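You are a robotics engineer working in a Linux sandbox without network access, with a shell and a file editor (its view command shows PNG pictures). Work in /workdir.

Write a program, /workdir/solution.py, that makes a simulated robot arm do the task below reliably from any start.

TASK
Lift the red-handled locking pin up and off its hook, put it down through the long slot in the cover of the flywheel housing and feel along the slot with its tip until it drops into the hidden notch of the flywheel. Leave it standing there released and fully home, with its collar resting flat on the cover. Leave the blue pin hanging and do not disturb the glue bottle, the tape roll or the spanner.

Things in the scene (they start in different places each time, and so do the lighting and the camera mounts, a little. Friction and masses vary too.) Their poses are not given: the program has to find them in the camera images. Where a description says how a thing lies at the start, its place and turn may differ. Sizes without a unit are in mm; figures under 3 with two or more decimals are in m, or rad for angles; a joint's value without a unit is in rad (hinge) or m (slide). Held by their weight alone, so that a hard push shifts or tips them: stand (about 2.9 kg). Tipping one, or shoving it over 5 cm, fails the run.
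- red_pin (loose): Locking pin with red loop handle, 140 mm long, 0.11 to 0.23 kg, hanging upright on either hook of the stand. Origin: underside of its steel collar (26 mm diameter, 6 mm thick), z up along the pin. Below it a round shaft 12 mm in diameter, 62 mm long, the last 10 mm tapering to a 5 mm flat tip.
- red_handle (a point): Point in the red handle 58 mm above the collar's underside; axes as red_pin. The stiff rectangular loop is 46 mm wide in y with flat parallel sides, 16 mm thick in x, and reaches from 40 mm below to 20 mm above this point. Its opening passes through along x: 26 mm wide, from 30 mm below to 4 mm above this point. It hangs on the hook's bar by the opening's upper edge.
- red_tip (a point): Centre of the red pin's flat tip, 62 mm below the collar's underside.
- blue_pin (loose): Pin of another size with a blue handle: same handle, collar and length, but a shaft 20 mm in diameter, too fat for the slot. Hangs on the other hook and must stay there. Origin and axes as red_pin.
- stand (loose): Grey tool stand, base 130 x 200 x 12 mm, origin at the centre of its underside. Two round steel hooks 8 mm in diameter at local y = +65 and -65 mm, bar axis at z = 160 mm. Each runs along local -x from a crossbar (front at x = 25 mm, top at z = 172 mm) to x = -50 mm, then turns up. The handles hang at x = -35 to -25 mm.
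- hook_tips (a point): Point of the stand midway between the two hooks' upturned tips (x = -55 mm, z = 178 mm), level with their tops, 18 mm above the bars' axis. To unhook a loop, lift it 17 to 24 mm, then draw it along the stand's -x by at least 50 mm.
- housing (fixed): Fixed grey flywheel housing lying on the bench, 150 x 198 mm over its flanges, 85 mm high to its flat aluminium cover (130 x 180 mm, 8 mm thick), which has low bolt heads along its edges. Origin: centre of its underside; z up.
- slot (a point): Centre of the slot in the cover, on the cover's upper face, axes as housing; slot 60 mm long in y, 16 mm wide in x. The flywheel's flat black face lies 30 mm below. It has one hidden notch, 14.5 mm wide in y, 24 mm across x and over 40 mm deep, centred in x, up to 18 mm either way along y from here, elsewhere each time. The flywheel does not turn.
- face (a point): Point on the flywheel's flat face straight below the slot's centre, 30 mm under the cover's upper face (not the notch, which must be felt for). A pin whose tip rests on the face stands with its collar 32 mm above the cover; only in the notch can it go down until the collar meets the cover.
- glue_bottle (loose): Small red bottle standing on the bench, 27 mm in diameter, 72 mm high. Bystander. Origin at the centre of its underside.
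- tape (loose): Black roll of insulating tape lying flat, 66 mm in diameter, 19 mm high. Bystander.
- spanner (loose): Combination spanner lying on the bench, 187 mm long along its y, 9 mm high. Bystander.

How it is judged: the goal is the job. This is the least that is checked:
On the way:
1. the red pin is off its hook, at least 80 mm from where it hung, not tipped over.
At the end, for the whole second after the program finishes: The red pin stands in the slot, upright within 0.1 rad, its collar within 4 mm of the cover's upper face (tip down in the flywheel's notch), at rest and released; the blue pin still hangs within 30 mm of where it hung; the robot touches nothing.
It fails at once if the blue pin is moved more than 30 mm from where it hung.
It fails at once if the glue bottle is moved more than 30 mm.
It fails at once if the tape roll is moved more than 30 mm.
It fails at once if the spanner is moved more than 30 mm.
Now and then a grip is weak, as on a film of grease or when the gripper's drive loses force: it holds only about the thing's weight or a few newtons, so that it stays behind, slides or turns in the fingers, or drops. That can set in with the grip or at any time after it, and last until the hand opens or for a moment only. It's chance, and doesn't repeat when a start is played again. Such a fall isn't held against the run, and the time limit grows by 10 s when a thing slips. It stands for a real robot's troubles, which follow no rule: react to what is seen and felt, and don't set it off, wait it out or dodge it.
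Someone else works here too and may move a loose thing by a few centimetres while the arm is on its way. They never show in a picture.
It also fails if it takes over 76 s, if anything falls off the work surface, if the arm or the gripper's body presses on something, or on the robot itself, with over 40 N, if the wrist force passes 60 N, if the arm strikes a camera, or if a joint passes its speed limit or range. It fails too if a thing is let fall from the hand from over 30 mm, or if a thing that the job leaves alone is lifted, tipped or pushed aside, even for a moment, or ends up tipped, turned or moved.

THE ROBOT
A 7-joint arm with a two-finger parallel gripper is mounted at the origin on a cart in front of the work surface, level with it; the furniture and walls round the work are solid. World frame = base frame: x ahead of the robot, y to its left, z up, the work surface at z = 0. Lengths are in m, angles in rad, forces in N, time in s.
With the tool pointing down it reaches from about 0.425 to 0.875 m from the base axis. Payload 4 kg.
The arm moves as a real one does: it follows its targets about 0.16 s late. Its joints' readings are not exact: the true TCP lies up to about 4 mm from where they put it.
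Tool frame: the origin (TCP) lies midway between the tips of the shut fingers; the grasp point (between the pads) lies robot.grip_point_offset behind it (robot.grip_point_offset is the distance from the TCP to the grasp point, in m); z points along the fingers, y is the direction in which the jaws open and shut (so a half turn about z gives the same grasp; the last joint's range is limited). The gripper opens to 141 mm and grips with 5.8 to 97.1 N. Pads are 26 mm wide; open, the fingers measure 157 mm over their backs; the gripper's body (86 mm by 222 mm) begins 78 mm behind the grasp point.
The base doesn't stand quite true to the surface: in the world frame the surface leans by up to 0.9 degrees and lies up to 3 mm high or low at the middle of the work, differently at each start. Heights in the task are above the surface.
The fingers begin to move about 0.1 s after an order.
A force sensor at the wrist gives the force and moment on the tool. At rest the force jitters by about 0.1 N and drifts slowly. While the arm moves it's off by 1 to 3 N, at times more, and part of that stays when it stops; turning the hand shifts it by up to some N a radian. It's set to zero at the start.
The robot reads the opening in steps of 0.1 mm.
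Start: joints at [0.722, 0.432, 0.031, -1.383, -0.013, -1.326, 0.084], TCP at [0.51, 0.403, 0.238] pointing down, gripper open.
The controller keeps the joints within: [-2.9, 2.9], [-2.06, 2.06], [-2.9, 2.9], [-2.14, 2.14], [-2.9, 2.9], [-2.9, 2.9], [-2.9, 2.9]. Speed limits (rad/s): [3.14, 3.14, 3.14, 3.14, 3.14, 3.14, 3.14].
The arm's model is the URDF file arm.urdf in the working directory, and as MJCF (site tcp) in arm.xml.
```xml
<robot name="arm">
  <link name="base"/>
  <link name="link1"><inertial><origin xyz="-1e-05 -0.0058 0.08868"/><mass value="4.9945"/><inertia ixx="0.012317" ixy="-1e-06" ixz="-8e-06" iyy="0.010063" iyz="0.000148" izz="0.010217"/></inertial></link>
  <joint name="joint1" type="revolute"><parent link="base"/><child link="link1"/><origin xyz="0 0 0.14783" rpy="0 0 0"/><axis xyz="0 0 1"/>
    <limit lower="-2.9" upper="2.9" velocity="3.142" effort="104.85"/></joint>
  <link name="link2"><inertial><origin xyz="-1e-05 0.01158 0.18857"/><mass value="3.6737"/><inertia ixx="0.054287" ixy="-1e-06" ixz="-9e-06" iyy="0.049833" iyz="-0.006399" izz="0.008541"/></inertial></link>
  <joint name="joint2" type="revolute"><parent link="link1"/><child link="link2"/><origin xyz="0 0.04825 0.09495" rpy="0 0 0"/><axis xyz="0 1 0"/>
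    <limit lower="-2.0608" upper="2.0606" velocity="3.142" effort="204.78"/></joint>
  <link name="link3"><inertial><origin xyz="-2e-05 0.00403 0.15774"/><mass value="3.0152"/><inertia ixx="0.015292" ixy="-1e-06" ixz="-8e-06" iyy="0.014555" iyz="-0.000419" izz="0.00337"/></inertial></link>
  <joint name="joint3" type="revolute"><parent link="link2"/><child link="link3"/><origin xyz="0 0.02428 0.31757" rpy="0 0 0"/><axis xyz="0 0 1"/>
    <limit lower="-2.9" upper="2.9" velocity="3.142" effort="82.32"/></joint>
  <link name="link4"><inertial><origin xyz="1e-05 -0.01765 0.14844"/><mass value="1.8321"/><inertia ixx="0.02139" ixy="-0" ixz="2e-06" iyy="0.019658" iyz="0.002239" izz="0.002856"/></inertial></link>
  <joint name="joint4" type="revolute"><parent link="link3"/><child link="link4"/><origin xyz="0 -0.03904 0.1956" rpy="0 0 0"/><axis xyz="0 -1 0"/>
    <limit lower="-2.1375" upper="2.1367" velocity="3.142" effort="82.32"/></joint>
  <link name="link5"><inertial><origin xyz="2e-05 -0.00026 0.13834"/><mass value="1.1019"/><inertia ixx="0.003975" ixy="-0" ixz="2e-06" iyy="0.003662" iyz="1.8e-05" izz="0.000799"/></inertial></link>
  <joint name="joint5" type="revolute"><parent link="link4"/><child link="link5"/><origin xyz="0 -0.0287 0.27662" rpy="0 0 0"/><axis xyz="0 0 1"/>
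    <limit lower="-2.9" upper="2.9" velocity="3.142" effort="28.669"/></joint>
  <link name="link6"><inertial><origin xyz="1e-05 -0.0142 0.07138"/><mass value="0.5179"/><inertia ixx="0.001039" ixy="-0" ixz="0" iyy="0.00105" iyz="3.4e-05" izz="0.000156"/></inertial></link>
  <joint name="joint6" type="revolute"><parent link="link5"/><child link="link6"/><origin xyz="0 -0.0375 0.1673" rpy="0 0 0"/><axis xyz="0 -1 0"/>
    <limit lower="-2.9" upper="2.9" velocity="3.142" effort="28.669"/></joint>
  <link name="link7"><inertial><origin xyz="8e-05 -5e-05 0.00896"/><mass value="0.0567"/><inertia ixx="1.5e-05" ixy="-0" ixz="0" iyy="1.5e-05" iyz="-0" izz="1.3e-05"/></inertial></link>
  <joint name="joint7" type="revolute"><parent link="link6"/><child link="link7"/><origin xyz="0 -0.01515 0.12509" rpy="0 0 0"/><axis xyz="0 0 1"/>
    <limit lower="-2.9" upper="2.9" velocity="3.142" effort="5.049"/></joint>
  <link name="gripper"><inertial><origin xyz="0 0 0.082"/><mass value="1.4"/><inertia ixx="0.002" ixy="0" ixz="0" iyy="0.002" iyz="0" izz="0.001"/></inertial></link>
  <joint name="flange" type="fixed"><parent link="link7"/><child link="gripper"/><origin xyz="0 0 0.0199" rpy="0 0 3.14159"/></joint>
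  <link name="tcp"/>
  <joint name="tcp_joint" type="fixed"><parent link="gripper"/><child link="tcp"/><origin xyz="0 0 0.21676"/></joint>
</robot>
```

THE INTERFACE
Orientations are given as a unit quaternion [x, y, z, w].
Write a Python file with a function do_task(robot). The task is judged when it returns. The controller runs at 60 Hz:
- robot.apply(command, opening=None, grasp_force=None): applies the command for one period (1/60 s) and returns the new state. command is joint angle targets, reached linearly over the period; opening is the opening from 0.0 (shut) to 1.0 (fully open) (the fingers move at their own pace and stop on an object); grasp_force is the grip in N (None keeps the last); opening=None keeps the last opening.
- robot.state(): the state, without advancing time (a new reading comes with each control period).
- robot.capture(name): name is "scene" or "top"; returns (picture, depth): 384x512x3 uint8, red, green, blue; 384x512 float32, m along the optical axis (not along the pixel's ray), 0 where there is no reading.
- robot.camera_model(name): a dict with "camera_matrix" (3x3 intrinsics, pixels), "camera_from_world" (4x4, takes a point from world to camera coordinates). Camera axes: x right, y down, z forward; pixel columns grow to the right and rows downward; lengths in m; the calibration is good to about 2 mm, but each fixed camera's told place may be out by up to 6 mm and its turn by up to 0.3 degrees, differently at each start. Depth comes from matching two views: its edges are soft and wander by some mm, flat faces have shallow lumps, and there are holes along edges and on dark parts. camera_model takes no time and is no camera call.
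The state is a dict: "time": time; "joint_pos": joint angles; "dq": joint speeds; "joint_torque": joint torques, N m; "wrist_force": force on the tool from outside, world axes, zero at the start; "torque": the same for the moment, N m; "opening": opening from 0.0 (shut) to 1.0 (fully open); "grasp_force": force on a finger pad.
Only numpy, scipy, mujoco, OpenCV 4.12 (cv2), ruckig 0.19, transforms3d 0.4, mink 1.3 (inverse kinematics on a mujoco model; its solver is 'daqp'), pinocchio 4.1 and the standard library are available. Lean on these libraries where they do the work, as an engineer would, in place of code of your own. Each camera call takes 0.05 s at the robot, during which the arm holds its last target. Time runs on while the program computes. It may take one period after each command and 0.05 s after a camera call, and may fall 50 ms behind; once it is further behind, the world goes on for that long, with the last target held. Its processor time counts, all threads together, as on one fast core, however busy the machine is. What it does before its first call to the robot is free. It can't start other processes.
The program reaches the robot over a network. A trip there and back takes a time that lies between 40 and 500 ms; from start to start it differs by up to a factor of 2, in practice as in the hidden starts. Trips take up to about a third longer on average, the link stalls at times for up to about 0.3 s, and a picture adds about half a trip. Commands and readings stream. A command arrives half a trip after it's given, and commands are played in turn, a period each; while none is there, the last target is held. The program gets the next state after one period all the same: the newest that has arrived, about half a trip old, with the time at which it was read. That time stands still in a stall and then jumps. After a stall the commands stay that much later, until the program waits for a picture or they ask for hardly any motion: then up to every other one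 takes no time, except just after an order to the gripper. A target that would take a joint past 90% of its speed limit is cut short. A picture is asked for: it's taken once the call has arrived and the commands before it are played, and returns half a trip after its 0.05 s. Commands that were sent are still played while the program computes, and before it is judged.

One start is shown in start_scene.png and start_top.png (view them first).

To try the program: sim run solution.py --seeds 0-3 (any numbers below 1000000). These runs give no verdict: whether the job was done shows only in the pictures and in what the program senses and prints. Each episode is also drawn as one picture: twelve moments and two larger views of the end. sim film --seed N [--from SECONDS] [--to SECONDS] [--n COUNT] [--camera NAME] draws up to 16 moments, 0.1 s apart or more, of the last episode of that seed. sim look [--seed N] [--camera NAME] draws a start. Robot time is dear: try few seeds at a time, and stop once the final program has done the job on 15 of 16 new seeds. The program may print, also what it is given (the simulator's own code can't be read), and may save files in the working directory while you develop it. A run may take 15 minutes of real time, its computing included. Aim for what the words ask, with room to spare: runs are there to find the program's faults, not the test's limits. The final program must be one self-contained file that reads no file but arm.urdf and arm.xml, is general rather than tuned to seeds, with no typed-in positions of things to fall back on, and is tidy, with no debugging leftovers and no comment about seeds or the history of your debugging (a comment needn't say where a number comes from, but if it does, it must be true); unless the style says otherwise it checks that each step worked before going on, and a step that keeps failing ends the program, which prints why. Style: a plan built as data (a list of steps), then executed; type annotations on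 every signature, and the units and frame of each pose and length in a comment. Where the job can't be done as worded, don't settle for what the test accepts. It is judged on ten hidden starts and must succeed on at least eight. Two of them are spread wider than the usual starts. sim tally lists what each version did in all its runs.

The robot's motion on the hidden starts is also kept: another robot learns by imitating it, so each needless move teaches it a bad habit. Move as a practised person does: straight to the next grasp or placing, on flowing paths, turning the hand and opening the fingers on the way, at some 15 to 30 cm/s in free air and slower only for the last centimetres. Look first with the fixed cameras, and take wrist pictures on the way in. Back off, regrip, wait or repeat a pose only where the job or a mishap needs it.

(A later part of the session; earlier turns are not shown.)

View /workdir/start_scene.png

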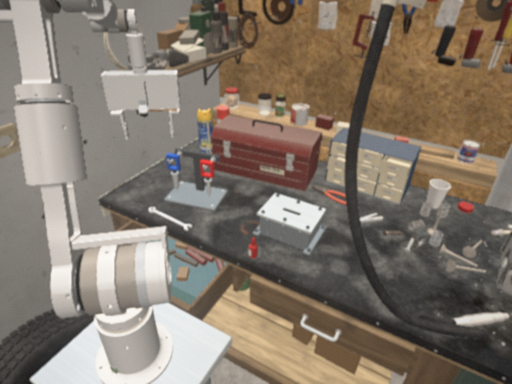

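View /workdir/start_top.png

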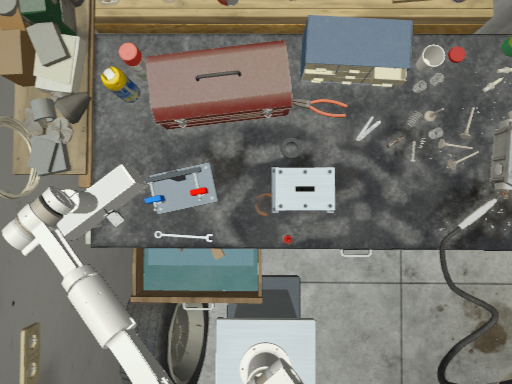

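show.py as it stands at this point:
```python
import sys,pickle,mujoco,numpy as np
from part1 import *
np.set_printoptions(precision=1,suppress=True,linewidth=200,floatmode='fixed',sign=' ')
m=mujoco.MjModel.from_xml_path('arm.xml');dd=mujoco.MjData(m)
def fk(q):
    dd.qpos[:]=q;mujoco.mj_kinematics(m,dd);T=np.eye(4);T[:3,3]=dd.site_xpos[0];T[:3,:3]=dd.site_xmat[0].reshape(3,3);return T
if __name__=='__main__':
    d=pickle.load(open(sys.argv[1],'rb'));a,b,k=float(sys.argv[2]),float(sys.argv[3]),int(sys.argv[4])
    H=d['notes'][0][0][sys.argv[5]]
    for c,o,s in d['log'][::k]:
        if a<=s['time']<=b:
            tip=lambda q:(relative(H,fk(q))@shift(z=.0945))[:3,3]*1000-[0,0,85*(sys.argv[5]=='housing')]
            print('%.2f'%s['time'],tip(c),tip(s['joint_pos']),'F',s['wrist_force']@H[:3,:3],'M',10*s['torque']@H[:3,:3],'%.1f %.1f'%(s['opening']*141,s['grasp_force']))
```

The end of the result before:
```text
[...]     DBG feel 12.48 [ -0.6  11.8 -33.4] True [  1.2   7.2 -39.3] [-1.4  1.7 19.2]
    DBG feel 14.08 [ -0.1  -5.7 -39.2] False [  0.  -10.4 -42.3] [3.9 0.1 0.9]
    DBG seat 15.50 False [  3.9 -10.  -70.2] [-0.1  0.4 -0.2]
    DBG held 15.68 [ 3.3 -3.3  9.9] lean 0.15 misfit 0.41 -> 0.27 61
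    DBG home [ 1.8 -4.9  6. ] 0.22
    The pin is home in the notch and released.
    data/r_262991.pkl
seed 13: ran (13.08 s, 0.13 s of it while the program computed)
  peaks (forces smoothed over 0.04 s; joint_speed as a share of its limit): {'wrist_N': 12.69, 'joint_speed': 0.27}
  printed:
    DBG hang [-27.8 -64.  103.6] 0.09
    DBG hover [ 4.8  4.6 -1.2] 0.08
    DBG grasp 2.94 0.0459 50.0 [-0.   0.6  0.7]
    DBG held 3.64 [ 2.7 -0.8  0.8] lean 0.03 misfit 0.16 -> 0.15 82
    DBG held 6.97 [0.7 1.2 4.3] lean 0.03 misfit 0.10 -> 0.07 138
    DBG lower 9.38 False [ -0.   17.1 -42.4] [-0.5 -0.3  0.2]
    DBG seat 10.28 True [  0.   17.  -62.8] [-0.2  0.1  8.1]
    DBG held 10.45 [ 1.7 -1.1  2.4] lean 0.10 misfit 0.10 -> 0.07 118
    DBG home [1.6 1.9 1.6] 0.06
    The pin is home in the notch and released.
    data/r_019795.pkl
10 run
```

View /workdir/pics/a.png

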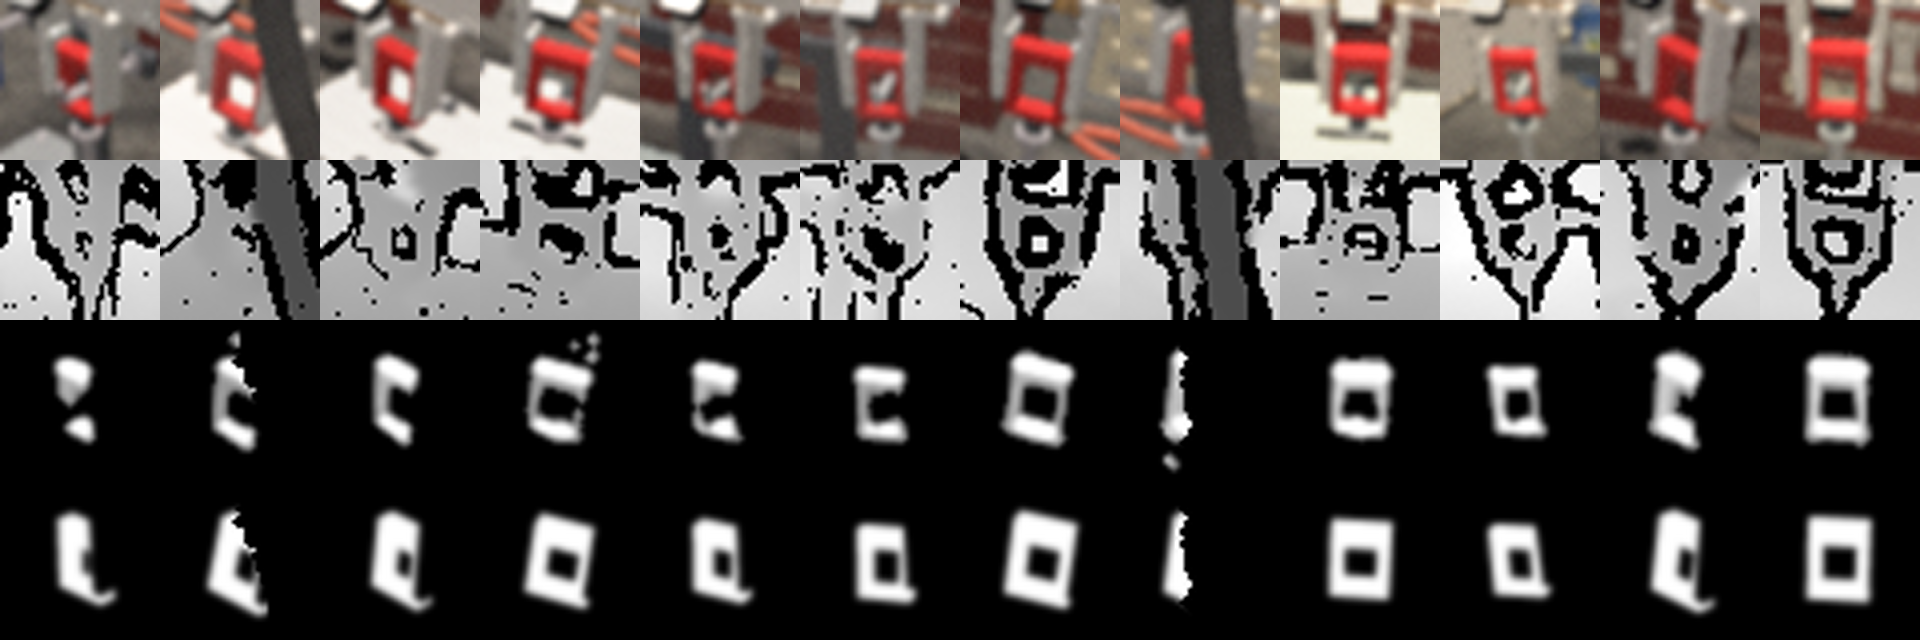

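```bash
cd /workdir; ls pics; python show.py data/r_262991.pkl 11 16.5 5 housing; cat > t5.py <<'E'
from show import *
import glob
can=np.zeros((3,800,800,3),'u1');A=[]
for f in sorted(glob.glob('data/g_*')):
    d=pickle.load(open(f,'rb'));Q=[]
    for n in('top','scene'):
        c=Camera(d[n+'_m']['camera_matrix'],d[n+'_m']['camera_from_world']);im,z=d[n][0];v,u=np.nonzero(z>0);P=c.unproject(u,v,z[v,u])
        k=(P[:,0]>.3)&(P[:,0]<1.1)&(P[:,1]>.1)&(P[:,1]<.9)&(P[:,2]>.03)&(P[:,2]<.8);P=P[k];col=im[v[k],u[k],::-1];Q.append(P)
        I=((P-[.3,.1,0])*1000).astype(int)
        if len(A)<4:
          for j,(a,b) in enumerate(((0,1),(0,2),(1,2))): can[j][799-I[:,b],I[:,a]]=col
    Q=np.vstack(Q);A.append(Q);S=Q[(Q[:,0]>.66)&(Q[:,2]>.3)];print(len(S),np.percentile(S,[1,99],axis=0).ravel()*1000 if len(S) else '')
can[:,::100]=80;can[:,:,::100]=80
cv2.imwrite('pics/a.png',np.hstack(list(can)))
E
python t5.py
```

View /workdir/pics/a.png

```text
a.png
b.png
film_17_1.png
film_21_0.png
film_21_1.png
film_21_2.png
film_21_3.png
film_31_10.png
film_31_11.png
film_31_12.png
film_31_13.png
film_31_4.png
film_31_5.png
film_31_6.png
film_31_7.png
film_31_8.png
film_31_9.png
look_2.png
11.03 [ -0.6  18.2 -33.7] [ -0.5  18.2 -30.8] F [-0.1 -0.2 -1.7] M [-0.2 -0.6  0.3] 46.0 30.3
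11.11 [ -0.6  18.2 -35.0] [ -0.5  18.2 -31.8] F [ 0.0 -0.0 -2.0] M [-0.3 -0.4  0.1] 46.0 30.3
11.20 [ -0.6  18.2 -36.8] [ -0.3  18.1 -32.6] F [-0.1 -0.1  1.2] M [ 0.7  0.2  0.0] 46.0 30.3
11.28 [ -0.6  18.2 -33.2] [  0.5  18.0 -33.2] F [-0.3  0.2  3.2] M [ 1.0 -0.1  0.0] 46.0 30.3
11.37 [ -0.6  17.6 -33.9] [  0.3  18.1 -34.1] F [-0.7  0.2  2.1] M [ 1.1 -0.0  0.0] 46.0 30.3
11.45 [ -0.6  16.5 -34.5] [  0.4  18.1 -34.1] F [-0.1  0.2  1.6] M [ 0.9 -0.1  0.0] 46.0 30.3
11.53 [ -0.6  15.2 -34.6] [  0.4  18.1 -34.1] F [-0.2  0.4  1.6] M [ 1.8  0.1  0.0] 46.0 30.3
11.62 [ -0.6  13.8 -34.6] [  0.3  18.1 -34.1] F [-0.2  0.1  2.7] M [ 1.0 -0.4  0.1] 46.0 30.3
11.70 [ -0.6  12.5 -34.6] [  0.2  18.0 -34.3] F [-0.2  0.5  3.1] M [ 1.2 -0.6  0.0] 46.0 30.3
11.78 [ -0.6  11.2 -34.7] [ -0.1  18.0 -34.5] F [-0.1  0.5  3.1] M [ 1.5 -0.4  0.1] 46.0 30.3
11.87 [ -0.6   9.8 -35.0] [ -0.4  16.3 -34.8] F [ 0.2  1.1  2.4] M [ 3.2 -0.7  0.1] 46.0 30.3
11.95 [ -0.6   8.5 -35.2] [ -0.9  14.0 -35.0] F [-0.2  1.2  2.9] M [ 3.3 -0.3  0.0] 46.0 30.3
12.03 [ -0.6   7.2 -35.5] [ -1.2  12.1 -35.3] F [ 0.3  0.7  3.1] M [ 3.0 -0.4 -0.0] 46.0 30.3
12.12 [ -0.6   7.6 -37.5] [ -1.5   9.9 -35.6] F [-0.1  1.2  3.0] M [ 3.2 -0.4  0.2] 46.0 30.3
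12.20 [ -0.7   7.7 -40.4] [ -1.8   8.4 -36.0] F [-0.0  0.8  2.9] M [ 2.8 -0.3  0.1] 46.0 30.3
12.28 [ -0.7   7.7 -43.7] [ -1.8   7.8 -36.8] F [-0.3  1.0  3.2] M [ 2.9  0.1  0.1] 46.0 30.3
12.37 [ -0.8   7.8 -47.0] [ -0.3   7.6 -38.2] F [ 0.2  0.9  3.2] M [ 3.1 -0.1 -0.0] 46.0 30.3
12.45 [ -0.8   7.8 -46.3] [  0.1   7.5 -39.1] F [-0.5  1.3 15.2] M [ 4.4 -0.4  0.1] 45.9 50.0
12.53 [ -0.7   7.6 -38.0] [  0.9   7.4 -39.5] F [-2.7  2.5 26.9] M [ 8.0  9.4 -0.0] 45.9 50.0
12.61 [ -1.1   6.9 -36.8] [  1.0   7.4 -39.6] F [-2.9  2.4 26.3] M [ 8.3  9.3 -0.0] 45.9 50.0
12.70 [ -1.4   5.8 -37.0] [  0.2   7.4 -39.4] F [-0.3  1.8 16.3] M [ 5.2  0.2  0.0] 45.9 50.0
12.78 [ -1.4   4.4 -37.7] [  0.1   7.4 -39.2] F [-0.2  2.8 13.3] M [ 7.8 -0.4  0.0] 45.9 50.0
12.86 [ -1.4   3.1 -38.0] [  0.1   7.2 -39.2] F [-0.0  3.5 13.4] M [11.3 -0.6  0.2] 45.9 50.0
12.88 [ -1.4   1.8 -38.0] [  0.1   7.1 -39.1] F [  0.0   4.3  13.4] M [11.3 -0.4  0.1] 45.9 50.0
13.03 [ -1.4   0.4 -38.0] [  0.0   5.0 -39.2] F [  0.3   3.6  13.4] M [11.3 -0.5  0.1] 45.9 50.0
13.12 [ -1.4  -0.9 -38.0] [ -0.0   4.3 -39.2] F [-0.0  4.0 13.5] M [11.8 -0.6  0.0] 45.9 50.0
13.20 [ -1.4  -2.2 -38.0] [ -0.1   3.2 -39.2] F [  0.1   3.9  13.1] M [10.6 -0.4 -0.2] 45.9 50.0
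13.28 [ -1.4  -3.6 -38.1] [ -0.1   2.1 -39.1] F [  0.1   3.3  12.2] M [10.3 -0.6  0.1] 45.9 50.0
13.36 [ -1.4  -4.9 -38.2] [ -0.2   0.7 -39.1] F [  0.2   3.6  11.3] M [ 9.4 -0.5 -0.1] 45.9 50.0
13.45 [ -1.4  -6.2 -38.3] [ -0.2  -0.8 -39.1] F [  0.1   3.0  10.6] M [ 9.3 -0.5  0.1] 45.9 50.0
13.53 [ -1.4  -7.6 -38.4] [ -0.3  -2.3 -39.1] F [ 0.6  2.5  9.0] M [ 7.8 -2.1  0.0] 45.9 50.0
13.62 [ -1.4  -8.9 -38.7] [ -0.5  -3.7 -39.2] F [ 1.8  2.0  6.3] M [ 6.7 -5.0  0.1] 45.9 50.0
13.69 [ -1.3 -10.2 -39.4] [ -0.6  -5.1 -39.4] F [ 2.7  1.1  1.8] M [ 3.8 -9.3  0.2] 45.9 50.0
13.78 [ -0.8 -10.0 -41.1] [ -0.9  -6.8 -39.7] F [ 4.3  0.9 -1.9] M [  2.4 -13.5  -0.0] 45.9 50.0
13.87 [  0.1  -9.9 -44.4] [ -0.9  -8.1 -39.7] F [ 4.6  1.1 -1.3] M [  2.5 -14.3  -0.0] 45.9 50.0
13.95 [  0.9  -9.8 -47.8] [ -0.8  -9.6 -39.9] F [ 4.5  0.7 -0.9] M [  1.9 -13.8  -0.1] 45.9 50.0
14.03 [  1.8  -9.8 -51.1] [ -0.8 -10.2 -41.0] F [ 4.2  0.0 -0.5] M [ -0.2 -12.9   0.0] 45.9 50.0
14.12 [  2.6  -9.8 -53.8] [ -0.6 -10.1 -43.5] F [ 2.7  0.3 -1.1] M [-0.2 -7.3 -0.1] 45.9 50.0
14.19 [  2.9  -9.7 -56.8] [ -0.4 -10.2 -46.2] F [ 0.3  0.1 -1.7] M [-0.3 -0.9  0.0] 45.9 50.0
14.28 [  2.8  -9.7 -58.4] [  1.0 -10.5 -49.6] F [ 0.3 -0.2 -1.5] M [-0.5 -0.7  0.2] 45.9 50.0
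14.36 [  2.8  -9.7 -59.6] [  1.9 -11.0 -52.3] F [ 0.0 -0.4 -2.0] M [-0.3 -0.5 -0.0] 45.9 50.0
14.45 [  2.8  -9.7 -60.7] [  2.2 -11.5 -55.5] F [-0.0  1.3 -1.9] M [ 3.9 -0.4  0.0] 45.9 50.0
14.53 [  2.8  -9.6 -61.7] [  2.3 -11.4 -57.8] F [ 0.0  0.4 -1.9] M [ 0.1 -0.4  0.2] 45.9 50.0
14.61 [  2.8  -9.6 -62.7] [  2.4 -11.3 -59.2] F [-0.2  0.1 -1.6] M [-0.4 -0.3  0.3] 45.9 50.0
14.70 [  2.8  -9.6 -63.7] [  2.5 -11.3 -60.5] F [-0.1  0.3 -2.0] M [-0.2 -0.3  0.2] 45.9 50.0
14.78 [  2.7  -9.6 -64.7] [  2.5 -11.4 -61.6] F [-0.2  0.2 -1.6] M [ 0.9 -0.3  0.1] 45.9 50.0
14.86 [  2.7  -9.6 -65.7] [  2.6 -11.3 -62.5] F [-0.2  0.0 -1.6] M [-0.2 -0.5  0.2] 45.9 50.0
14.95 [  2.7  -9.6 -66.7] [  2.5 -11.3 -63.7] F [ 0.0 -0.1 -1.8] M [ 0.1 -0.4  0.1] 45.9 50.0
15.03 [  2.7  -9.6 -67.7] [  2.5 -11.3 -64.6] F [ 0.0 -0.5 -2.1] M [-0.5 -0.3  0.2] 45.9 50.0
15.12 [  2.7  -9.6 -68.7] [  2.6 -10.7 -65.7] F [-0.2  0.0 -2.0] M [-0.2 -0.4  0.2] 45.9 50.0
15.20 [  2.7  -9.6 -69.7] [  2.6 -10.2 -66.7] F [-0.2  0.0 -1.9] M [-0.3 -0.3  0.1] 45.9 50.0
15.28 [  2.6  -9.6 -70.7] [  2.7  -9.9 -67.7] F [-0.1 -0.2 -1.9] M [-0.2 -0.4  0.0] 45.9 50.0
15.37 [  2.6  -9.6 -71.7] [  2.6  -9.7 -68.7] F [-0.1 -0.1 -2.0] M [-0.2 -0.4  0.2] 45.9 50.0
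15.45 [  2.6  -9.6 -72.7] [  2.7  -9.5 -69.7] F [-0.2  0.2 -1.9] M [-0.4 -0.4  0.1] 45.9 50.0
15.80 [  2.6  -9.6 -73.3] [  2.6  -9.6 -70.7] F [-1.2  0.6  8.9] M [ 0.8  1.9  0.1] 45.9 50.0
15.88 [  2.6  -9.6 -73.3] [  2.6  -9.6 -70.7] F [-1.4  0.6  9.3] M [ 0.9  2.1  0.1] 45.9 50.0
15.96 [  2.6  -9.6 -73.3] [  2.9  -9.6 -71.1] F [-0.3 -0.2  1.1] M [-0.4 -0.4  0.1] 47.5 0.0
16.05 [  2.6  -9.6 -73.2] [  3.3  -9.7 -73.0] F [-0.3 -0.1  0.1] M [-0.2  0.3  0.2] 58.0 0.0
16.13 [  2.6  -9.6 -72.1] [  3.1  -9.9 -73.3] F [-0.4 -0.3  0.3] M [-0.4 -0.2  0.1] 69.4 0.0
16.22 [  2.7  -9.6 -66.3] [  3.1  -9.7 -73.4] F [-0.2  0.2  0.4] M [ 0.1 -0.4  0.2] 77.9 0.0
16.30 [  2.9  -9.7 -54.3] [  3.0  -9.9 -73.4] F [ 0.5 -0.3  0.3] M [-0.5 -0.9 -0.0] 79.6 0.0
16.38 [  3.2  -9.8 -38.3] [  0.0  -9.6 -73.0] F [ 0.1  0.2 -1.2] M [ 0.1 -0.3 -0.0] 80.0 0.0
16.46 [  3.5  -9.9 -21.7] [ -1.6  -9.8 -66.1] F [-0.4  0.0 -2.2] M [-0.8  0.0  0.2] 80.0 0.0
18888 [  664.4   416.5   384.3  1072.1   607.5   624.7]
19219 [  664.6   416.6   378.8  1071.5   599.7   620.5]
17864 [  663.9   423.6   379.6  1073.2   604.9   624.6]
20117 [  664.6   414.4   384.1  1068.4   597.8   631.9]
20252 [  664.5   413.8   379.3  1073.6   600.7   662.3]
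18907 [  664.7   424.7   377.4  1067.4   608.2   603.6]
17583 [  664.1   411.0   375.1  1077.4   595.3   672.8]
19146 [  664.3   421.1   380.9  1073.9   615.9   648.9]
20121 [  664.5   424.4   381.2  1065.7   609.8   625.5]
18783 [  664.6   420.6   381.2  1066.7   605.3   613.6]
19342 [  664.3   416.1   380.7  1073.2   601.9   645.5]
18298 [  664.7   416.7   378.0  1071.5   600.4   626.5]
18234 [  664.4   424.9   379.6  1067.2   610.5   601.4]
19268 [  664.5   430.4   379.0  1073.8   612.4   652.0]
18716 [  664.4   412.5   387.5  1069.3   596.6   631.2]
18605 [  664.7   415.8   376.4  1067.7   600.6   599.3]
```

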